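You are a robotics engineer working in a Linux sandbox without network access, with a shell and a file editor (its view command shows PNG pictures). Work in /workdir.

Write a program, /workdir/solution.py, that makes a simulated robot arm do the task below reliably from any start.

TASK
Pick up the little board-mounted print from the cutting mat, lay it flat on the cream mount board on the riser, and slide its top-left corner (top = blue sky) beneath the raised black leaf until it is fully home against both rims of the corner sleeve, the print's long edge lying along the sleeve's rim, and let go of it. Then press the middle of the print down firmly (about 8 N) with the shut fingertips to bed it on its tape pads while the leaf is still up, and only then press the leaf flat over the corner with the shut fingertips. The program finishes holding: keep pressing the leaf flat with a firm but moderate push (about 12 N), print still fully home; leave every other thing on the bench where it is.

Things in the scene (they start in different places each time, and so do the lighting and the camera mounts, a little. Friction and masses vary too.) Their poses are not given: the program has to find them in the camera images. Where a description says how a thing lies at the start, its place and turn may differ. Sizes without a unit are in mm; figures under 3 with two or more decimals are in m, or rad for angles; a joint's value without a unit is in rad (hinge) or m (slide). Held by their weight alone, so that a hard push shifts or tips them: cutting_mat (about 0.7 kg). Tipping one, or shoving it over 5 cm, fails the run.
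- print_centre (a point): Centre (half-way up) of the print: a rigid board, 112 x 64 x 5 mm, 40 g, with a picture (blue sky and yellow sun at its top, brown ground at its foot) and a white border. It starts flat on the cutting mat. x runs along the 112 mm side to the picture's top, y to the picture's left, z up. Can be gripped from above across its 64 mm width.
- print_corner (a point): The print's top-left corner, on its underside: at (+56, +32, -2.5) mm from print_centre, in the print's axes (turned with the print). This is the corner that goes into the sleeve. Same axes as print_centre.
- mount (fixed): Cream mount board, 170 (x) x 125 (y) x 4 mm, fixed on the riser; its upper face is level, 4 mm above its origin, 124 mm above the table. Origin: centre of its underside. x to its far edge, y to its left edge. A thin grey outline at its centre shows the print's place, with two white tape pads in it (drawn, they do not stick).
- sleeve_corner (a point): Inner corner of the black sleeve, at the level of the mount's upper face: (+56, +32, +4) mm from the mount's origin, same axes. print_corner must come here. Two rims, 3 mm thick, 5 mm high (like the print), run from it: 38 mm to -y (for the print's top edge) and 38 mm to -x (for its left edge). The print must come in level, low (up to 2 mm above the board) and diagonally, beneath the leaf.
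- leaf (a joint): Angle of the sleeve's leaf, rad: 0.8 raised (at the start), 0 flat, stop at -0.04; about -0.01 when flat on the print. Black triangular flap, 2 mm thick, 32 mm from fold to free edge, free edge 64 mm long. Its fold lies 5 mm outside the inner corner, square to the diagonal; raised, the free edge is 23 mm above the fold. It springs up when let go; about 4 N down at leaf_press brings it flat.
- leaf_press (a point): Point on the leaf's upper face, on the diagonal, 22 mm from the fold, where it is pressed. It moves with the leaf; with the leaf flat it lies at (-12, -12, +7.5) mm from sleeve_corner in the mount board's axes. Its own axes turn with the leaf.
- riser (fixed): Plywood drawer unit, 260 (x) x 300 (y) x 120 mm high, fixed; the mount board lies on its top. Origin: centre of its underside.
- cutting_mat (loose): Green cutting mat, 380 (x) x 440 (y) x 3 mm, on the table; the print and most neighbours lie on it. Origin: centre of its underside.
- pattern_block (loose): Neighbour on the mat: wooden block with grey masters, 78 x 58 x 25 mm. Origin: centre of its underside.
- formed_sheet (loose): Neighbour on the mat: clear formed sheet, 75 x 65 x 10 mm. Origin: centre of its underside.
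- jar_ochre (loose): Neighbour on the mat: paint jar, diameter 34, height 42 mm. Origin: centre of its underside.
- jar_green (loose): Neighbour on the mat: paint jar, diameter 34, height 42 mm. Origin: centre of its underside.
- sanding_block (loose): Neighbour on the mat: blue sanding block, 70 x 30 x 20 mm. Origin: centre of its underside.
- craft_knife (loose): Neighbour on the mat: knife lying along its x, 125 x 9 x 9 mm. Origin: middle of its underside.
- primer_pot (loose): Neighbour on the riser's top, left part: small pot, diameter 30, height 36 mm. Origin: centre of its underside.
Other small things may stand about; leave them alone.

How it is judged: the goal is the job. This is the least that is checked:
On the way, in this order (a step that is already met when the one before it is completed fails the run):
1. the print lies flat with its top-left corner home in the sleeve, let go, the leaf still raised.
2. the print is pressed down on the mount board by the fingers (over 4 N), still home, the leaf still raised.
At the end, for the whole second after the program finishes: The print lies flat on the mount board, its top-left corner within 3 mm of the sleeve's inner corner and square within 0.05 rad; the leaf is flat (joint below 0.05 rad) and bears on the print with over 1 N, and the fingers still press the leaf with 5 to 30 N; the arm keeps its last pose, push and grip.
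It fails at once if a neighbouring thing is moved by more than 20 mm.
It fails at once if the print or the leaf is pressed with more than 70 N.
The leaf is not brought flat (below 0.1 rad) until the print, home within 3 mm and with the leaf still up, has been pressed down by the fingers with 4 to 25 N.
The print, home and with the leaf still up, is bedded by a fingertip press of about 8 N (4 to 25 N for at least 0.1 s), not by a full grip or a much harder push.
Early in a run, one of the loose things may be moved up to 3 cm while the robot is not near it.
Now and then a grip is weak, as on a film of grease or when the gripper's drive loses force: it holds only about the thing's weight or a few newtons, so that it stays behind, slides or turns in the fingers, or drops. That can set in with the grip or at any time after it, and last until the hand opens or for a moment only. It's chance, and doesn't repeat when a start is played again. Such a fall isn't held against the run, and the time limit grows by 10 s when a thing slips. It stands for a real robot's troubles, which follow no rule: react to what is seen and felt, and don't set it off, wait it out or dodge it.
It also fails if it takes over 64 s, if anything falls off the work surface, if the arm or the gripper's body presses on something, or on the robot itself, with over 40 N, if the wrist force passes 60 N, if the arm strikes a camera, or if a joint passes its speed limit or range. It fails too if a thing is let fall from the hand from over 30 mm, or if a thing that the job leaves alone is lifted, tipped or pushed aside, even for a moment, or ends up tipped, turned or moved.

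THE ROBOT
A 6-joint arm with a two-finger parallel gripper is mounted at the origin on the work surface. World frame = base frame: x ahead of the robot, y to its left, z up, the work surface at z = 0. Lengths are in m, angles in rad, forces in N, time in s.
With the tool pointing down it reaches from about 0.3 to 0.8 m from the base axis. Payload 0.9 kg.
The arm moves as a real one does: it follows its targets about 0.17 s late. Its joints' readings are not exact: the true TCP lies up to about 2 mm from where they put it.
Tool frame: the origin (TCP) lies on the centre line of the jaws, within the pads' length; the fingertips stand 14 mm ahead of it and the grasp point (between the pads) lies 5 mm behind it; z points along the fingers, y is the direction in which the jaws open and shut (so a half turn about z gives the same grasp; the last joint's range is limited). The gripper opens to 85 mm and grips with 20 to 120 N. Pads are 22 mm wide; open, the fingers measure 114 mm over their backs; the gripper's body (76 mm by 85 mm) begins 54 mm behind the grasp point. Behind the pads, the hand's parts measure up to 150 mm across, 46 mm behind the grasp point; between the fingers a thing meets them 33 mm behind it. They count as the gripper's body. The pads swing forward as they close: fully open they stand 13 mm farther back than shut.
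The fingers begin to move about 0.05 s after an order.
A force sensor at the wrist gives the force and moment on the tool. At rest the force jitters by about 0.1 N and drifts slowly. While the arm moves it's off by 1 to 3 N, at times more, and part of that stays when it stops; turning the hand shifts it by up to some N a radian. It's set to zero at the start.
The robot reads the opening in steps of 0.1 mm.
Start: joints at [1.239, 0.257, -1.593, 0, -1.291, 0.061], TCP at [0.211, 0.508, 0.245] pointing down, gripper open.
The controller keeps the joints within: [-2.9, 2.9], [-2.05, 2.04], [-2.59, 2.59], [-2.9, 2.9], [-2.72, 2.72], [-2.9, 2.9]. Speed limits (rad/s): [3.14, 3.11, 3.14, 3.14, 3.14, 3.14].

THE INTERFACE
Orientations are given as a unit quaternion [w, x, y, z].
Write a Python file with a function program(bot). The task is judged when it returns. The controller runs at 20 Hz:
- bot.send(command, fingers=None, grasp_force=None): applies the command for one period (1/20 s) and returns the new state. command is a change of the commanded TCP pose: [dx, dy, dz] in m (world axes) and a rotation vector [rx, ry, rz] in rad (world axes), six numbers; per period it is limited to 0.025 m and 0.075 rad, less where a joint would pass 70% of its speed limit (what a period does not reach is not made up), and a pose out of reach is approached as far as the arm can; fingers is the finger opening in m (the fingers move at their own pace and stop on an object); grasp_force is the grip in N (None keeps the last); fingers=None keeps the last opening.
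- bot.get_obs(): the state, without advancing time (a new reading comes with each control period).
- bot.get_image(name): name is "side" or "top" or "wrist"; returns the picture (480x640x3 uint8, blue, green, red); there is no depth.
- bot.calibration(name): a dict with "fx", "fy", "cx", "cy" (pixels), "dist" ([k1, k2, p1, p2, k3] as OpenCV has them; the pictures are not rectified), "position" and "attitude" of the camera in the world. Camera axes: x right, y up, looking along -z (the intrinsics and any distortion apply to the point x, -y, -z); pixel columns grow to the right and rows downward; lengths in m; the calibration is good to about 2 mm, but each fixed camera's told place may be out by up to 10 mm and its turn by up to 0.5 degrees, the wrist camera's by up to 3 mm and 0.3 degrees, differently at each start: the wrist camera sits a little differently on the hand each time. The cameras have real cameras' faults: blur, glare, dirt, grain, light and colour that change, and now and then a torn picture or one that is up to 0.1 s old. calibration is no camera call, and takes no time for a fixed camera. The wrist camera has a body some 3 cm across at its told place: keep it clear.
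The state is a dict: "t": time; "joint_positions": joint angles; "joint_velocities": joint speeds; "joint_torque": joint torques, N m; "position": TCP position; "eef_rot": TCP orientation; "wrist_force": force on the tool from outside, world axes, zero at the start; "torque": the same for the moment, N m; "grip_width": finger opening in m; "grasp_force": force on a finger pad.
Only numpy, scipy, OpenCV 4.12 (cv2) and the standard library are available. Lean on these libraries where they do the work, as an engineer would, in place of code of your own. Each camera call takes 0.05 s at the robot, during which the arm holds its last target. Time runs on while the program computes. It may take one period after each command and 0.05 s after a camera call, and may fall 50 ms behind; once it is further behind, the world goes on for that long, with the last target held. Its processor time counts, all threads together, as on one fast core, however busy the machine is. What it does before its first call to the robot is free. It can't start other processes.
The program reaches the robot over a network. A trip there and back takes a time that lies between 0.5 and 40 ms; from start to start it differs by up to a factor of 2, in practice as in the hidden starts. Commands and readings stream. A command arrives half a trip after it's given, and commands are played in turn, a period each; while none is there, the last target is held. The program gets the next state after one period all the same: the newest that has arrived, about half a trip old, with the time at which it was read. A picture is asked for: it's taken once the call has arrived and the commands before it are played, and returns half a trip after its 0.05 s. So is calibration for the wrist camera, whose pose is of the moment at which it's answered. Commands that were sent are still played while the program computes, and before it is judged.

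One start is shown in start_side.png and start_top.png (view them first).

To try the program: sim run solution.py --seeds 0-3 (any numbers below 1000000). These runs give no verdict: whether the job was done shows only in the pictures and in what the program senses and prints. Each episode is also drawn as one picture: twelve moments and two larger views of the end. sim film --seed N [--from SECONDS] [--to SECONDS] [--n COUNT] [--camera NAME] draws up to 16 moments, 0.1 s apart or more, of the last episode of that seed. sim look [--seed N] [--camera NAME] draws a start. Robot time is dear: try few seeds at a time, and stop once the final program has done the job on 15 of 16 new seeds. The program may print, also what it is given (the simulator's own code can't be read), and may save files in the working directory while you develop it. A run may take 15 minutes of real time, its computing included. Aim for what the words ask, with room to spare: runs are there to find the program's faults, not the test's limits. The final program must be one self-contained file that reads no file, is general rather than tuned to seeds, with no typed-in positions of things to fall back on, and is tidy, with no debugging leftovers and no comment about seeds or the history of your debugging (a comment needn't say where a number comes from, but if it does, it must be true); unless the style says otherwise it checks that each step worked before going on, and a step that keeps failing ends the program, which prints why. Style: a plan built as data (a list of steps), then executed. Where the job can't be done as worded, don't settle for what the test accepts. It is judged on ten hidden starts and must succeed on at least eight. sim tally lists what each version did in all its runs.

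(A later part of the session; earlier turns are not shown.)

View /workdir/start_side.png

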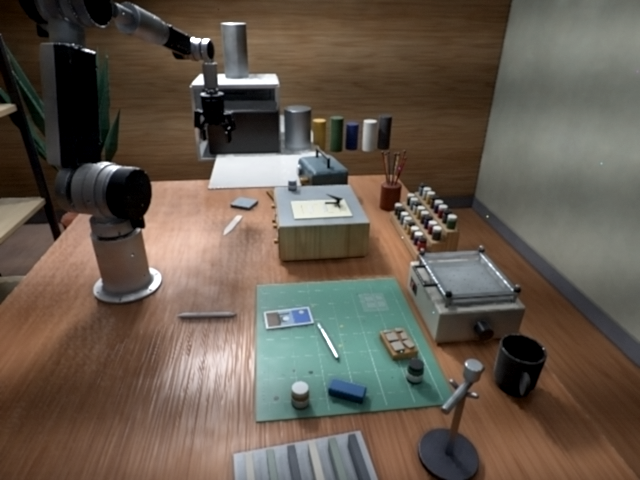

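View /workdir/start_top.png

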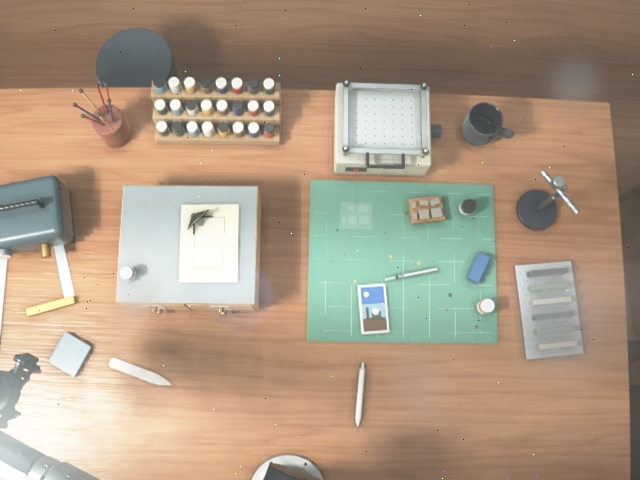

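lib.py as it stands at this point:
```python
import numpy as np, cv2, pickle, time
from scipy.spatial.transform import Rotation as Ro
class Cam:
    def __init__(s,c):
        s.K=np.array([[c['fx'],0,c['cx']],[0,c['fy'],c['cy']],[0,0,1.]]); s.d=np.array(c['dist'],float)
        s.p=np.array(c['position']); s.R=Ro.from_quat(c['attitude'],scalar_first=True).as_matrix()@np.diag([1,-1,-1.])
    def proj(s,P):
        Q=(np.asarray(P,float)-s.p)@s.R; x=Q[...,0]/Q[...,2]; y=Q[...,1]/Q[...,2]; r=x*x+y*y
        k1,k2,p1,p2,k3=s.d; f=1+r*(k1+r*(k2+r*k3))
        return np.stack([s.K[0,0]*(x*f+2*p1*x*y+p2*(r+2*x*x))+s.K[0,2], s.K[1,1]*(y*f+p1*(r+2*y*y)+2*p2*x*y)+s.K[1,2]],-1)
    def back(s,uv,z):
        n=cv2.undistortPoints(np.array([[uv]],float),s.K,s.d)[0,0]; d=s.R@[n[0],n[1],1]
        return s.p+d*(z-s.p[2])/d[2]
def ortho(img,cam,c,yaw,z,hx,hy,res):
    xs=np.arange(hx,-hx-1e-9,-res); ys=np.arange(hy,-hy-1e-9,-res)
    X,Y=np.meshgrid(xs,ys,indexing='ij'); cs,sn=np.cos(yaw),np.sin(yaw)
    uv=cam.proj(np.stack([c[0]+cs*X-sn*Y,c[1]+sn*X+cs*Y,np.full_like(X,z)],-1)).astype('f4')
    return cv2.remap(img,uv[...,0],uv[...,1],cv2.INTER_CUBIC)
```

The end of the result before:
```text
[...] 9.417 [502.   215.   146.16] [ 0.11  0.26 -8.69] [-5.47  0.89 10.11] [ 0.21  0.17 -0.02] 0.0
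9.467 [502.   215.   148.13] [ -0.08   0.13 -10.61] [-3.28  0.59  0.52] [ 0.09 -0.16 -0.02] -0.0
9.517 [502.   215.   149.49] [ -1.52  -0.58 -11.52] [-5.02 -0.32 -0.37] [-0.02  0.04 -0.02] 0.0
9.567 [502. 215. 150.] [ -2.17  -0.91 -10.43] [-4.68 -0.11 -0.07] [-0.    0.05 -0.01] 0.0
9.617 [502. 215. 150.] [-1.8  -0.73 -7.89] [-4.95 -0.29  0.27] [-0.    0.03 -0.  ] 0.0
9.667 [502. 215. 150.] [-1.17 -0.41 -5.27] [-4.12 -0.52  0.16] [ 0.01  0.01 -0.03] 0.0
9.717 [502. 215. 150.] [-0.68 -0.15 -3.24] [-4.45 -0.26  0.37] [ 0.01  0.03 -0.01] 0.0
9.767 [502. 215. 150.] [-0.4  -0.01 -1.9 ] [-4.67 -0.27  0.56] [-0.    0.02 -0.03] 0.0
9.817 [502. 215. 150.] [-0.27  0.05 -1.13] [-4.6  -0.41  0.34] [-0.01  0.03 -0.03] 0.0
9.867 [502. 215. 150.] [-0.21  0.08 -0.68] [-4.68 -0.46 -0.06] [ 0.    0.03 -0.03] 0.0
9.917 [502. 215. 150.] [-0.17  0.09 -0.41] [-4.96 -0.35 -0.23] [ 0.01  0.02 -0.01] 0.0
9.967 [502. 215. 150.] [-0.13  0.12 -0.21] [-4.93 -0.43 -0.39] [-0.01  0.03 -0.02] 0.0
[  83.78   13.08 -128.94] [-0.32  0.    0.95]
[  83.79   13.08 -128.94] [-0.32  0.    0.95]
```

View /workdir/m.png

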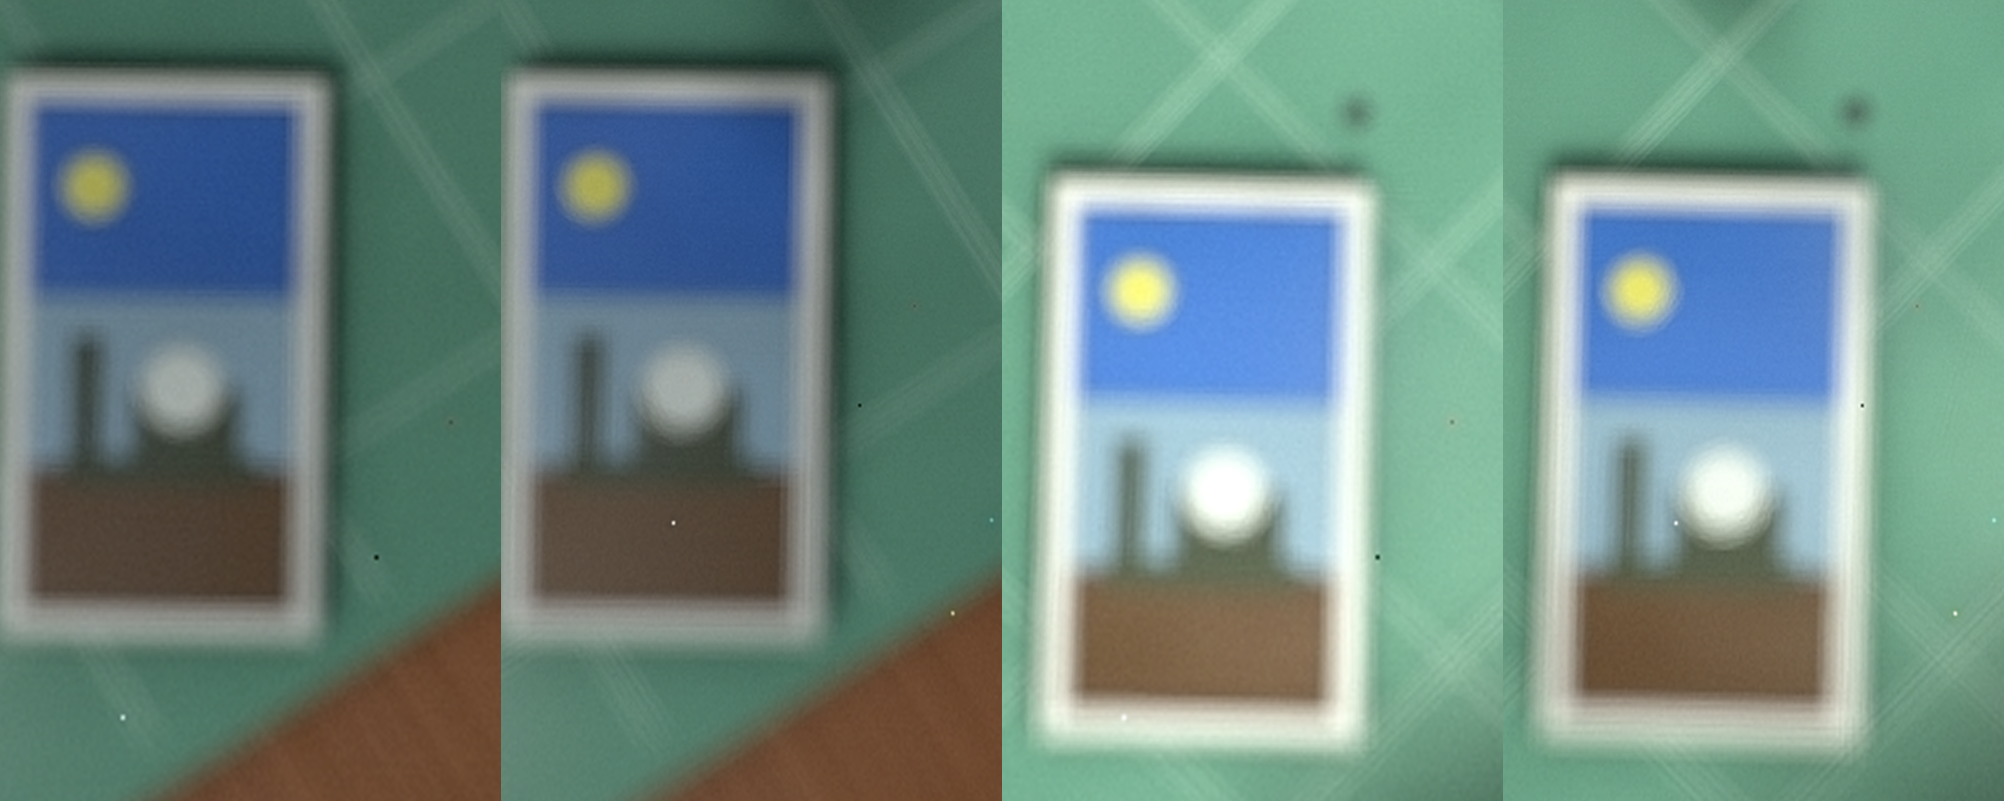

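```bash
cd /workdir; cat > vis.py <<'E'
from collections import namedtuple

import cv2
import numpy as np
from scipy.ndimage import gaussian_filter1d
from scipy.optimize import least_squares
from scipy.spatial.transform import Rotation

cv2.setNumThreads(1)

MM = 1e-3
UP = np.array([0.0, 0.0, 1.0])

# ---------------------------------------------------------------- geometry

MAT_TOP = 3 * MM
BOARD_TOP = 124 * MM
PRINT_THICKNESS = 5 * MM


def wrap(angle):
    return (angle + np.pi) % (2 * np.pi) - np.pi


def turn(vector):
    return Rotation.from_rotvec(vector).as_matrix()


class Frame:
    """A rigid pose: origin p and rotation matrix R."""

    def __init__(self, p, R):
        self.p, self.R = np.array(p, float), np.array(R, float)

    @staticmethod
    def level(p, yaw):
        return Frame(p, turn(yaw * UP))

    @staticmethod
    def from_quaternion(p, wxyz):
        return Frame(p, Rotation.from_quat(wxyz, scalar_first=True).as_matrix())

    def __matmul__(self, other):
        return Frame(self.at(other.p), self.R @ other.R)

    def inverse(self):
        return Frame(-self.p @ self.R, self.R.T)

    def at(self, points):
        return np.asarray(points, float) @ self.R.T + self.p

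    def nudged(self, change):
        """Moved by a shift and a rotation vector, both in its own axes."""
        return self @ Frame(change[:3], turn(change[3:6]))

    @property
    def yaw(self):
        return np.arctan2(self.R[1, 0], self.R[0, 0])

    @property
    def slope(self):
        return np.arccos(min(1.0, abs(self.R[2, 2])))


# ------------------------------------------------------------------ vision

class View:
    """A picture with its lens and the camera's pose (OpenCV axes)."""

    def __init__(self, image, lens, pose):
        self.image, self.pose = cv2.medianBlur(image, 3), pose
        self.K = np.array([[lens["fx"], 0, lens["cx"]], [0, lens["fy"], lens["cy"]], [0, 0, 1.0]])
        self.dist = np.array(lens["dist"], float)

    def plane(self, frame, half, step):
        """The frame's xy plane as a square picture: columns along x, rows along y."""
        n = int(round(half / step))
        seen = self.pose.inverse() @ frame
        to_camera = np.c_[seen.R[:, :2] * step, seen.at([-n * step, -n * step, 0])]
        maps = cv2.initUndistortRectifyMap(self.K, self.dist, np.linalg.inv(to_camera), np.eye(3),
                                           (2 * n + 1, 2 * n + 1), cv2.CV_32FC1)
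        return cv2.remap(self.image, *maps, cv2.INTER_LINEAR)


def camera_pose(calibration):
    told = Frame.from_quaternion(calibration["position"], calibration["attitude"])
    return told @ Frame([0, 0, 0], np.diag([1, -1, -1]))


Model = namedtuple("Model", "drawing points normals contrasts")


def make_model(half_size, shapes, edges):
    """A flat thing's looks. Lengths in mm from the centre of its upper face.

    shapes: (colour, polygon), painted in turn.
    edges: (start, end, dark colour, light colour); the light side is to the left.
    """
    drawing = np.zeros((2 * half_size[1] + 1, 2 * half_size[0] + 1, 3), np.uint8)
    for colour, polygon in shapes:
        cv2.fillPoly(drawing, [np.int32(np.round(np.add(polygon, half_size)))], colour)
    points, normals, contrasts = [], [], []
    for start, end, dark, light in edges:
        along = np.subtract(end, start)
        length = np.linalg.norm(along)
        contrast = np.subtract(light, dark)
        for point in np.linspace(start, end, int(length / 4) + 1):
            points.append(point * MM)
            normals.append([-along[1] / length, along[0] / length])
            contrasts.append(contrast / np.linalg.norm(contrast))
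    return Model(drawing, np.array(points), np.array(normals), np.array(contrasts))


def box(x0, x1, y0, y1):
    return [(x0, y0), (x1, y0), (x1, y1), (x0, y1)]


def disc(x, y, radius):
    return cv2.ellipse2Poly((x, y), (radius, radius), 0, 0, 360, 20)


WHITE, SKY, HAZE, GROUND = (215, 220, 220), (195, 110, 65), (180, 165, 135), (60, 75, 105)
SUN, BUILDING = (110, 215, 215), (85, 100, 90)
CREAM, GREY, BLACK = (165, 205, 215), (150, 148, 140), (45, 45, 50)

PRINT = make_model(
    (56, 32),
    [(WHITE, box(-56, 56, -32, 32)), (SKY, box(12, 50, -26, 26)), (HAZE, box(-23, 12, -26, 26)),
     (GROUND, box(-50, -23, -26, 26)), (SUN, disc(33, 15, 7)), (BUILDING, box(-23, 4, 13, 18)),
     (BUILDING, box(-23, -7, -14, 6)), (WHITE, disc(-7, -4, 9))],
    [((50, 22), (50, -22), SKY, WHITE), ((-50, -22), (-50, 22), GROUND, WHITE),
     ((16, 26), (46, 26), SKY, WHITE), ((46, -26), (16, -26), SKY, WHITE),
     ((-46, 26), (-27, 26), GROUND, WHITE), ((-27, -26), (-46, -26), GROUND, WHITE),
     ((12, -21), (12, 21), SKY, HAZE)])

MOUNT = make_model(
    (97, 74),
    [(GREY, box(-97, 97, -74, 74)), (CREAM, box(-85, 85, -62, 62)),
     (BLACK, [(61, 37), (21, 42), (16, 30), (54, -8), (66, -3)])],
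    [((85, -56), (85, 56), GREY, CREAM), ((-85, 56), (-85, -56), GREY, CREAM),
     ((78, 62.5), (-78, 62.5), GREY, CREAM), ((-78, -62.5), (78, -62.5), GREY, CREAM)])


def match(view, model, centre, half, step, yaws):
    """Correlate the model's drawing with a level square about centre: (score, frame)."""
    scale = MM / step
    template = cv2.resize(model.drawing, None, fx=scale, fy=scale, interpolation=cv2.INTER_AREA)
    template = cv2.GaussianBlur(template, (0, 0), 0.7)
    best = (-1.0, None)
    for yaw in yaws:
        frame = Frame.level(centre, yaw)
        square = cv2.GaussianBlur(view.plane(frame, half, step), (0, 0), 0.6)
        scores = cv2.matchTemplate(square, template, cv2.TM_CCOEFF_NORMED)
        _, score, _, corner = cv2.minMaxLoc(scores)
        if score > best[0]:
            offset = (np.array(corner) - (np.array(scores.shape[::-1]) - 1) / 2) * step
            best = (score, Frame.level(frame.at([*offset, 0]), yaw))
    return best


def search(view, model, centre, half):
    """Find the model at any yaw within a level square about centre: (score, frame)."""
    size = max(model.drawing.shape) * MM
    _, rough = match(view, model, centre, half, size / 26, np.radians(np.arange(0, 360, 15)))
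    return match(view, model, rough.p, 0.65 * size, size / 75, rough.yaw + np.radians(np.arange(-12, 13, 2)))


Edges = namedtuple("Edges", "index rays")


def find_edges(view, model, frame, reach):
    """Look for each of the model's edge points within reach of where frame puts it."""
    step, blur = 0.4 * MM, 3
    n = int(reach / step) + 3 * blur
    across = np.arange(-n, n + 1) * step
    along = np.array([-1.3, 0, 1.3]) * MM
    tangents = model.normals @ [[0, 1], [-1, 0]]
    grid = (model.points[:, None, None] + across[None, None, :, None] * model.normals[:, None, None]
            + along[None, :, None, None] * tangents[:, None, None])
    seen = view.pose.inverse() @ frame
    points = grid.reshape(-1, 2) @ seen.R[:, :2].T + seen.p
    pixels = cv2.projectPoints(points, np.zeros(3), np.zeros(3), view.K, view.dist)[0]
    pixels = pixels.reshape(len(grid), -1, 2).astype(np.float32)
    inside = np.all((pixels > 1) & (pixels < np.array(view.image.shape[1::-1]) - 2), axis=(1, 2))
    colours = cv2.remap(view.image, pixels, None, cv2.INTER_LINEAR).reshape(len(grid), 3, -1, 3)
    profiles = np.einsum("iuc,ic->iu", 255*(colours.mean(axis=1)/255)**GAMMA, model.contrasts)
    slopes = gaussian_filter1d(profiles, blur, order=1, axis=1)[:, 3 * blur:-3 * blur]
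    peak = slopes.argmax(axis=1)
    good = inside & (peak > 0) & (peak < slopes.shape[1] - 1) & (slopes.max(axis=1) > 0.6)
    index = np.flatnonzero(good)
    before, top, after = (slopes[index, peak[index] + k] for k in (-1, 0, 1))
    offsets = across[peak[index] + 3 * blur] + step * 0.5 * (before - after) / (before - 2 * top + after)
    found = model.points[index] + offsets[:, None] * model.normals[index]
    return Edges(index, found @ seen.R[:, :2].T + seen.p)
GAMMA=1

def edge_errors(model, edges, camera, frame, spread):
    """Distances (mm) of the found edges from the model's; blur spreads light sides by spread."""
    eye = frame.inverse() @ camera
    rays = edges.rays @ eye.R.T
    hits = eye.p[:2] - rays[:, :2] * (eye.p[2] / rays[:, 2:])
    return (np.sum((hits - model.points[edges.index]) * model.normals[edges.index], axis=1) + spread) / MM


LEVEL = [0, 1, 5]
FREE = [0, 1, 2, 3, 4, 5]
UNITS = np.array([MM, MM, MM, 0.01, 0.01, 0.01])
Fit = namedtuple("Fit", "frame share edges")


def fit(view, model, frame, freedoms=LEVEL):
    """Refine a pose on the model's edges; share is the part of them that agrees with it."""
    def moved(x):
        change = np.zeros(6)
        change[freedoms] = x[1:]
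        return frame.nudged(change * UNITS)

    def errors(x):
        return edge_errors(model, edges, view.pose, moved(x), x[0] * MM)

    for reach in (5 * MM, 2.5 * MM):
        edges = find_edges(view, model, frame, reach)
        if len(edges.index) < 12:
            return Fit(frame, 0.0, edges)
        x = least_squares(lambda x: np.r_[errors(x), 0.3 * x[0]], np.zeros(1 + len(freedoms)),
                          loss="soft_l1" if reach > 3 * MM else "cauchy", f_scale=0.3, max_nfev=20, ftol=1e-4).x
        agree = np.abs(errors(x)) < 0.8
        fit.dbg=(x[0],np.std(errors(x)[agree]),errors(x))
        frame = moved(x)
    return Fit(frame, agree.sum() / len(model.points), edges)
E
cat > t1.py <<'E'
import vis,pickle,time,glob
from vis import *
np.set_printoptions(precision=2,suppress=True,linewidth=170)
for g in (1,2.2):
  vis.GAMMA=g
  for s in (1,11):
    sh,_=pickle.load(open(f'd/s{s}.pkl','rb'))
    for k in ('m250','m190','m150','p140','p70'):
        im,c,o=sh[k]; v=View(im,c,camera_pose(c)); M,z=(MOUNT,.124) if k[0]=='m' else (PRINT,.008)
        t=time.time(); sc,f=search(v,M,[*o['position'][:2],z],.2); t1=time.time()
        for fr in (LEVEL,FREE):
            r=fit(v,M,f,fr); print(g,s,k,'%.2f'%sc,f.p*1e3,r.frame.p*1e3,'%.4f'%r.frame.yaw,r.frame.R[:2,2]*100,'%.2f'%r.share,np.array(fit.dbg[:2]),'%.2f %.2f'%(t1-t,time.time()-t1))
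        if k=='p70': print(fit.dbg[2])
for s in (1,11):
    sh,_=pickle.load(open(f'd/s{s}.pkl','rb'))
    for n in ('top','side'):
      im,c,o=sh[n]; v=View(im,c,camera_pose(c))
      for M,z in ((MOUNT,.124),(PRINT,.008)):
        t=time.time(); sc,f=search(v,M,[.5,0,z],.55); print(s,n,sc,f.p,f.yaw,time.time()-t)
E
python3 t1.py
```

```text
1 1 m250 0.85 [541.31 203.7  124.  ] [539.73 203.57 124.  ] 0.1236 [0. 0.] 0.93 [0.18 0.27] 0.04 0.02
1 1 m250 0.85 [541.31 203.7  124.  ] [538.51 203.44 119.26] 0.1238 [-0.37 -0.3 ] 0.98 [1.44 0.14] 0.04 0.04
1 1 m190 0.72 [539.2  206.71 124.  ] [539.23 203.63 124.  ] 0.1248 [0. 0.] 0.91 [0.4  0.24] 0.04 0.01
1 1 m190 0.72 [539.2  206.71 124.  ] [540.18 203.83 127.08] 0.1242 [-0.43  0.58] 0.92 [-0.65  0.21] 0.04 0.04
1 1 m150 0.59 [538.44 208.   124.  ] [539.21 203.85 124.  ] 0.1251 [0. 0.] 0.65 [0.51 0.16] 0.04 0.02
1 1 m150 0.59 [538.44 208.   124.  ] [552.25 203.34 157.8 ] 0.1016 [ -5.65 -12.61] 0.00 [-14.23   0.37] 0.04 0.03
1 1 p140 0.93 [ 486.62 -109.89    8.  ] [ 486.13 -110.62    8.  ] -2.1468 [0. 0.] 1.00 [0.26 0.18] 0.06 0.01
1 1 p140 0.93 [ 486.62 -109.89    8.  ] [ 485.3  -111.03   12.1 ] -2.1506 [1.27 4.03] 1.00 [0.55 0.09] 0.06 0.02
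1 1 p70 0.91 [ 486.86 -110.03    8.  ] [ 486.01 -110.62    8.  ] -2.1456 [0. 0.] 1.00 [0.17 0.28] 0.06 0.01
1 1 p70 0.91 [ 486.86 -110.03    8.  ] [ 486.01 -110.61    7.96] -2.1475 [0.65 1.83] 1.00 [0.12 0.12] 0.06 0.02
[ 0.1   0.06  0.08  0.01 -0.06 -0.08 -0.05 -0.02  0.09  0.13  0.25  0.24  0.01  0.01 -0.07  0.02 -0.02 -0.05 -0.04 -0.08 -0.    0.1   0.11  0.19 -0.09 -0.13 -0.1   0.02
  0.1   0.06  0.03  0.06  0.03  0.01  0.04 -0.02 -0.05 -0.02  0.09  0.17 -0.13 -0.11 -0.1  -0.11 -0.15 -0.25 -0.32 -0.33 -0.22 -0.35  0.04  0.05  0.02  0.04  0.02  0.07
  0.09  0.13  0.1  -0.06 -0.04]
1 11 m250 0.87 [504.37 200.61 124.  ] [501.69 199.59 124.  ] -0.4409 [0. 0.] 0.97 [0.   0.26] 0.04 0.01
1 11 m250 0.87 [504.37 200.61 124.  ] [503.39 198.93 129.7 ] -0.4423 [-0.15  0.59] 0.96 [-1.54  0.12] 0.04 0.03
1 11 m190 0.79 [503.7  203.89 124.  ] [501.93 199.89 124.  ] -0.4428 [0. 0.] 0.86 [-0.2   0.23] 0.04 0.01
1 11 m190 0.79 [503.7  203.89 124.  ] [519.67 191.93 173.73] -0.4478 [-10.63   5.45] 0.00 [-17.38   0.33] 0.04 0.03
1 11 m150 0.55 [507.12 204.92 124.  ] [505.31 203.79 124.  ] -0.5137 [0. 0.] 0.14 [-0.03  0.45] 0.04 0.01
1 11 m150 0.55 [507.12 204.92 124.  ] [563.31 173.65 275.86] -0.5326 [-16.25 -22.02] 0.00 [-61.06   0.05] 0.04 0.02
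1 11 p140 0.92 [ 477.2 -137.2    8. ] [ 478.08 -137.25    8.  ] -2.3845 [0. 0.] 0.84 [0.52 0.23] 0.05 0.01
1 11 p140 0.92 [ 477.2 -137.2    8. ] [ 477.45 -137.62    9.91] -2.3874 [2.64 3.25] 1.00 [0.6  0.06] 0.05 0.02
1 11 p70 0.90 [ 477.28 -137.19    8.  ] [ 478.1 -137.4    8. ] -2.3799 [0. 0.] 0.79 [0.46 0.23] 0.06 0.01
1 11 p70 0.90 [ 477.28 -137.19    8.  ] [ 478.78 -137.17    5.74] -2.3825 [1.9  0.72] 0.98 [0.16 0.16] 0.06 0.02
[-0.02 -0.06 -0.03 -0.04 -0.06  0.01 -0.01  0.03  0.12  0.18  0.24  0.26 -0.04 -0.01  0.06  0.02  0.01 -0.01 -0.04  0.04  0.04 -0.01  0.03 -0.02 -0.02 -0.01 -0.03 -0.02
  0.11  0.06  0.01  0.01  0.07  0.04  0.08  0.08  0.05 -0.06 -0.02  0.01 -0.21 -0.22 -0.07 -0.08 -0.03 -0.32 -0.52 -0.6  -0.57 -0.88  0.09  0.02 -0.05  0.15 -0.06  0.18
  0.03  0.08 -0.03 -0.08  0.04]
2.2 1 m250 0.85 [541.31 203.7  124.  ] [539.91 203.58 124.  ] 0.1228 [0. 0.] 0.98 [-0.31  0.29] 0.04 0.01
2.2 1 m250 0.85 [541.31 203.7  124.  ] [538.64 203.46 119.41] 0.1232 [-0.39 -0.11] 0.99 [0.93 0.13] 0.04 0.03
2.2 1 m190 0.72 [539.2  206.71 124.  ] [539.6  203.65 124.  ] 0.1243 [0. 0.] 0.75 [-0.32  0.18] 0.04 0.01
2.2 1 m190 0.72 [539.2  206.71 124.  ] [538.02 203.57 118.52] 0.1228 [-0.91 -0.41] 0.92 [1.39 0.18] 0.04 0.03
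2.2 1 m150 0.59 [538.44 208.   124.  ] [539.5  203.96 124.  ] 0.1235 [0. 0.] 0.62 [-0.19  0.16] 0.04 0.01
2.2 1 m150 0.59 [538.44 208.   124.  ] [537.74 204.08 118.9 ] 0.1236 [-0.8   0.73] 0.78 [1.76 0.19] 0.04 0.03
2.2 1 p140 0.93 [ 486.62 -109.89    8.  ] [ 486.1  -110.41    8.  ] -2.1458 [0. 0.] 1.00 [-0.5   0.25] 0.06 0.01
2.2 1 p140 0.93 [ 486.62 -109.89    8.  ] [ 486.27 -110.28    7.34] -2.1472 [1.07 1.37] 1.00 [-0.64  0.12] 0.06 0.02
2.2 1 p70 0.91 [ 486.86 -110.03    8.  ] [ 485.88 -110.44    8.  ] -2.1431 [0. 0.] 1.00 [-0.53  0.31] 0.06 0.01
2.2 1 p70 0.91 [ 486.86 -110.03    8.  ] [ 485.9  -110.43    7.95] -2.1459 [1.09 1.5 ] 1.00 [-0.59  0.17] 0.06 0.02
[ 0.08  0.05  0.06  0.02 -0.06 -0.04 -0.01 -0.02  0.07  0.14  0.22  0.21 -0.04  0.   -0.03  0.05 -0.06 -0.1   0.03 -0.08  0.01  0.14  0.06  0.14 -0.05 -0.08 -0.06  0.02
  0.04  0.04  0.02  0.04  0.09  0.06  0.09  0.02 -0.05 -0.04 -0.04  0.01 -0.13 -0.12 -0.1  -0.12 -0.1  -0.51 -0.51 -0.54 -0.53 -0.55  0.15  0.    0.1  -0.1   0.13 -0.04
  0.12  0.1   0.06  0.11 -0.08]
2.2 11 m250 0.87 [504.37 200.61 124.  ] [502.27 199.41 124.  ] -0.4424 [0. 0.] 0.98 [-0.74  0.25] 0.04 0.02
2.2 11 m250 0.87 [504.37 200.61 124.  ] [501.64 199.87 121.8 ] -0.4421 [-0.14  1.17] 0.99 [-0.12  0.14] 0.04 0.03
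2.2 11 m190 0.79 [503.7  203.89 124.  ] [502.18 199.85 124.  ] -0.4419 [0. 0.] 0.87 [-0.92  0.22] 0.04 0.01
2.2 11 m190 0.79 [503.7  203.89 124.  ] [519.5  191.84 172.9 ] -0.4441 [-10.74   5.43] 0.00 [-17.65   0.3 ] 0.04 0.03
2.2 11 m150 0.55 [507.12 204.92 124.  ] [502.3  200.36 124.  ] -0.4422 [0. 0.] 0.29 [-0.79  0.07] 0.04 0.01
2.2 11 m150 0.55 [507.12 204.92 124.  ] [558.6  177.05 265.25] -0.5179 [22.73 29.31] 0.00 [-55.66   0.21] 0.04 0.03
2.2 11 p140 0.92 [ 477.2 -137.2    8. ] [ 477.95 -137.06    8.  ] -2.3835 [0. 0.] 0.84 [-0.15  0.21] 0.06 0.01
2.2 11 p140 0.92 [ 477.2 -137.2    8. ] [ 477.83 -137.15    8.15] -2.3854 [1.82 2.25] 1.00 [-0.21  0.09] 0.06 0.02
2.2 11 p70 0.90 [ 477.28 -137.19    8.  ] [ 478.   -137.28    8.  ] -2.3801 [0. 0.] 0.79 [-0.21  0.24] 0.06 0.01
2.2 11 p70 0.90 [ 477.28 -137.19    8.  ] [ 478.87 -136.92    5.23] -2.3818 [1.46 0.49] 1.00 [-0.6   0.16] 0.06 0.02
[-0.03 -0.05 -0.    0.04  0.    0.04  0.03  0.04  0.11  0.12  0.15  0.13 -0.11 -0.12  0.02 -0.01  0.04 -0.01 -0.    0.12  0.02  0.1   0.03  0.01 -0.04 -0.05 -0.05 -0.05
  0.07  0.07  0.08  0.07  0.1   0.1  -0.01 -0.01  0.05  0.03 -0.   -0.03 -0.2  -0.13 -0.13 -0.1  -0.15 -0.41 -0.35 -0.49 -0.54 -0.55  0.21  0.21  0.04  0.11 -0.11  0.26
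  0.17 -0.    0.03 -0.16 -0.1 ]
1 top 0.8335549235343933 [0.54 0.22 0.12] 0.15707963267948968 0.08099699020385742
1 top 0.9132745265960693 [ 0.48 -0.09  0.01] -2.164208272472969 0.1368725299835205
1 side 0.6452832221984863 [0.54 0.19 0.12] 0.1047197551196598 0.07448506355285645
1 side 0.8419737219810486 [ 0.49 -0.12  0.01] -2.1293016874330823 0.13364911079406738
11 top 0.5939670205116272 [0.5  0.21 0.12] -0.5235987755982994 0.08007049560546875
11 top 0.8614285588264465 [ 0.47 -0.14  0.01] -2.3911010752322315 0.1497204303741455
11 side 0.6874898672103882 [0.51 0.23 0.12] -0.6806784082777888 0.08153676986694336
11 side 0.543160080909729 [0.87 0.02 0.01] -1.5358897417550104 0.14774417877197266
```

```bash
cd /workdir; cat > t1.py <<'E'
import vis,pickle,time,glob
from vis import *
np.set_printoptions(precision=2,suppress=True,linewidth=170)
for g,w in ((1,(0,1,0)),(1,(.2,1,.5)),(1.6,(.2,1,.5))):
  vis.GAMMA=g
  for M in (PRINT,MOUNT): M.contrasts[:]=w
  for s in (1,11):
    sh,_=pickle.load(open(f'd/s{s}.pkl','rb'))
    for k in ('m250','m190','p140','p70'):
        im,c,o=sh[k]; v=View(im,c,camera_pose(c)); M,z=(MOUNT,.124) if k[0]=='m' else (PRINT,.008)
        sc,f=search(v,M,[*o['position'][:2],z],.2)
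        for fr in (LEVEL,FREE)[:1+(k!='m190')]:
            r=fit(v,M,f,fr); print(g,s,k,r.frame.p*1e3,'%.4f'%r.frame.yaw,r.frame.R[:2,2]*100,'%.2f'%r.share,np.array(fit.dbg[:2]))
  print()
sh,_=pickle.load(open(f'd/s1.pkl','rb'))
c=sh['top'][1]
for s in range(10,50):
    v=View(cv2.imread(f'looks/top_{s}.png'),c,camera_pose(c))
    print(s,[(round(a,2),f.p[:2].round(2).tolist(),round(float(f.yaw),2)) for a,f in (search(v,MOUNT,[.5,0,.124],.55),search(v,PRINT,[.5,0,.008],.55))])
E
python3 t1.py; python3 -c "
from lib import *
sh,_=pickle.load(open('d/s1.pkl','rb'))
a=cv2.resize(sh['side'][0][180:380,400:600],None,fx=4,fy=4,interpolation=cv2.INTER_CUBIC)
b=cv2.resize(sh['top'][0][30:230,290:490],None,fx=4,fy=4,interpolation=cv2.INTER_CUBIC)
cv2.imwrite('m.png',np.hstack([a,b]))"
```

View /workdir/m.png

```text
1 1 m250 [539.79 203.58 124.  ] 0.1234 [0. 0.] 0.93 [0.13 0.26]
1 1 m250 [538.54 203.46 119.38] 0.1237 [-0.42 -0.21] 0.99 [1.38 0.14]
1 1 m190 [539.28 203.61 124.  ] 0.1250 [0. 0.] 0.90 [0.34 0.24]
1 1 p140 [ 486.09 -110.62    8.  ] -2.1482 [0. 0.] 1.00 [0.18 0.2 ]
1 1 p140 [ 485.17 -111.09   12.59] -2.1517 [1.39 4.45] 1.00 [0.51 0.09]
1 1 p70 [ 485.93 -110.62    8.  ] -2.1451 [0. 0.] 1.00 [0.06 0.3 ]
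1 1 p70 [ 485.87 -110.63    8.2 ] -2.1475 [0.8  2.07] 1.00 [0.02 0.17]
1 11 m250 [501.72 199.58 124.  ] -0.4410 [0. 0.] 0.96 [-0.03  0.25]
1 11 m250 [503.45 198.89 129.95] -0.4422 [-0.27  0.5 ] 0.96 [-1.63  0.14]
1 11 m190 [501.95 199.85 124.  ] -0.4423 [0. 0.] 0.87 [-0.26  0.25]
1 11 p140 [ 478.06 -137.27    8.  ] -2.3849 [0. 0.] 0.82 [0.44 0.23]
1 11 p140 [ 477.32 -137.66   10.24] -2.3885 [2.77 3.49] 1.00 [0.52 0.09]
1 11 p70 [ 478.03 -137.36    8.  ] -2.3785 [0. 0.] 0.74 [0.31 0.19]
1 11 p70 [ 478.79 -137.09    5.52] -2.3812 [2.07 0.58] 0.95 [-0.03  0.15]

1 1 m250 [539.77 203.57 124.  ] 0.1236 [0. 0.] 0.93 [0.14 0.26]
1 1 m250 [538.53 203.43 119.29] 0.1238 [-0.39 -0.3 ] 0.99 [1.41 0.15]
1 1 m190 [539.26 203.61 124.  ] 0.1251 [0. 0.] 0.91 [0.36 0.24]
1 1 p140 [ 486.12 -110.63    8.  ] -2.1470 [0. 0.] 1.00 [0.22 0.18]
1 1 p140 [ 485.27 -111.04   12.16] -2.1509 [1.27 4.07] 1.00 [0.53 0.08]
1 1 p70 [ 485.99 -110.63    8.  ] -2.1458 [0. 0.] 1.00 [0.13 0.28]
1 1 p70 [ 485.98 -110.61    7.98] -2.1477 [0.66 1.84] 1.00 [0.07 0.14]
1 11 m250 [501.71 199.58 124.  ] -0.4408 [0. 0.] 0.96 [-0.02  0.25]
1 11 m250 [503.48 198.9  130.03] -0.4423 [-0.22  0.64] 0.96 [-1.65  0.13]
1 11 m190 [501.95 199.86 124.  ] -0.4424 [0. 0.] 0.87 [-0.25  0.25]
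1 11 p140 [ 478.05 -137.27    8.  ] -2.3850 [0. 0.] 0.87 [0.5  0.28]
1 11 p140 [ 477.35 -137.67   10.21] -2.3879 [2.68 3.32] 1.00 [0.6  0.07]
1 11 p70 [ 478.08 -137.41    8.  ] -2.3799 [0. 0.] 0.77 [0.41 0.22]
1 11 p70 [ 478.78 -137.16    5.67] -2.3822 [1.86 0.66] 0.98 [0.1  0.17]

1.6 1 m250 [539.83 203.55 124.  ] 0.1233 [0. 0.] 0.91 [-0.08  0.25]
1.6 1 m250 [538.59 203.43 119.28] 0.1236 [-0.39 -0.16] 0.99 [1.17 0.13]
1.6 1 m190 [539.5  203.62 124.  ] 0.1244 [0. 0.] 0.80 [-0.02  0.16]
1.6 1 p140 [ 486.06 -110.56    8.  ] -2.1470 [0. 0.] 1.00 [-0.12  0.19]
1.6 1 p140 [ 485.38 -110.88   11.4 ] -2.1505 [1.29 3.56] 1.00 [0.13 0.1 ]
1.6 1 p70 [ 485.91 -110.57    8.  ] -2.1456 [0. 0.] 1.00 [-0.19  0.29]
1.6 1 p70 [ 485.79 -110.6     8.39] -2.1477 [0.81 2.06] 1.00 [-0.21  0.15]
1.6 11 m250 [501.98 199.47 124.  ] -0.4414 [0. 0.] 0.95 [-0.39  0.25]
1.6 11 m250 [502.92 199.   127.82] -0.4419 [-0.55 -0.21] 0.93 [-1.34  0.19]
1.6 11 m190 [502.05 199.8  124.  ] -0.4416 [0. 0.] 0.88 [-0.59  0.23]
1.6 11 p140 [ 477.93 -137.2     8.  ] -2.3849 [0. 0.] 0.97 [0.2  0.34]
1.6 11 p140 [ 477.2  -137.61   10.46] -2.3876 [2.47 3.39] 1.00 [0.32 0.07]
1.6 11 p70 [ 478.   -137.35    8.  ] -2.3801 [0. 0.] 0.79 [0.09 0.26]
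1.6 11 p70 [ 478.7  -137.1     5.72] -2.3826 [1.8  0.68] 1.00 [-0.23  0.19]

10 [(0.82, [0.58, 0.19], 0.03), (0.92, [0.51, -0.16], 0.89)]
11 [(0.57, [0.5, 0.21], -0.52), (0.83, [0.47, -0.14], -2.39)]
12 [(0.75, [0.52, 0.22], -0.42), (0.9, [0.51, -0.18], 1.31)]
13 [(0.86, [0.54, 0.23], -0.45), (0.93, [0.52, -0.18], 2.62)]
14 [(0.79, [0.59, 0.21], 0.26), (0.93, [0.56, -0.21], 0.86)]
15 [(0.84, [0.56, 0.19], -0.33), (0.93, [0.52, -0.24], 2.16)]
16 [(0.76, [0.53, 0.17], 0.19), (0.9, [0.45, -0.12], 2.62)]
17 [(0.81, [0.55, 0.17], 0.0), (0.93, [0.54, -0.19], -0.3)]
18 [(0.67, [0.57, 0.2], -0.35), (0.88, [0.45, -0.26], -2.78)]
19 [(0.87, [0.52, 0.24], -0.19), (0.92, [0.53, -0.18], 0.16)]
20 [(0.77, [0.54, 0.2], 0.33), (0.87, [0.48, -0.21], 0.33)]
21 [(0.84, [0.54, 0.24], -0.42), (0.94, [0.49, -0.22], -2.88)]
22 [(0.72, [0.54, 0.19], 0.33), (0.94, [0.61, -0.19], 0.42)]
23 [(0.82, [0.58, 0.21], -0.38), (0.92, [0.55, -0.14], 1.73)]
24 [(0.87, [0.54, 0.18], -0.33), (0.93, [0.46, -0.15], 2.16)]
25 [(0.82, [0.52, 0.18], 0.16), (0.92, [0.59, -0.2], -1.94)]
26 [(0.87, [0.57, 0.18], -0.19), (0.92, [0.49, -0.12], 1.01)]
27 [(0.76, [0.59, 0.18], -0.3), (0.91, [0.47, -0.14], 0.56)]
28 [(0.83, [0.52, 0.2], 0.1), (0.93, [0.44, -0.24], -0.75)]
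29 [(0.83, [0.5, 0.18], -0.19), (0.95, [0.56, -0.14], 1.8)]
30 [(0.82, [0.53, 0.21], -0.23), (0.94, [0.48, -0.28], 3.02)]
31 [(0.82, [0.56, 0.19], -0.3), (0.9, [0.43, -0.23], -2.2)]
32 [(0.79, [0.55, 0.23], 0.03), (0.92, [0.56, -0.2], 0.1)]
33 [(0.86, [0.57, 0.19], -0.09), (0.94, [0.48, -0.18], 1.41)]
34 [(0.83, [0.53, 0.22], 0.26), (0.91, [0.59, -0.23], 0.1)]
35 [(0.82, [0.52, 0.19], 0.45), (0.92, [0.63, -0.16], 3.14)]
36 [(0.81, [0.54, 0.22], 0.16), (0.94, [0.52, -0.2], -0.79)]
37 [(0.59, [0.54, 0.19], -0.19), (0.91, [0.57, -0.23], 1.54)]
38 [(0.8, [0.58, 0.16], 0.0), (0.93, [0.47, -0.15], -3.07)]
39 [(0.88, [0.55, 0.22], -0.26), (0.9, [0.48, -0.24], -2.51)]
40 [(0.77, [0.55, 0.2], -0.26), (0.94, [0.46, -0.29], -2.78)]
41 [(0.83, [0.6, 0.22], 0.19), (0.95, [0.49, -0.26], -2.2)]
42 [(0.79, [0.56, 0.23], 0.26), (0.95, [0.47, -0.09], -2.58)]
43 [(0.82, [0.57, 0.18], -0.07), (0.95, [0.46, -0.14], -3.04)]
44 [(0.81, [0.51, 0.2], 0.03), (0.93, [0.47, -0.16], -2.09)]
45 [(0.78, [0.56, 0.2], 0.14), (0.94, [0.43, -0.14], -1.87)]
46 [(0.76, [0.6, 0.17], 0.23), (0.9, [0.54, -0.12], 0.56)]
47 [(0.83, [0.57, 0.21], 0.07), (0.93, [0.5, -0.26], 2.55)]
48 [(0.76, [0.57, 0.21], 0.03), (0.94, [0.42, -0.24], 2.51)]
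49 [(0.79, [0.54, 0.19], 0.37), (0.92, [0.49, -0.17], 2.76)]
```

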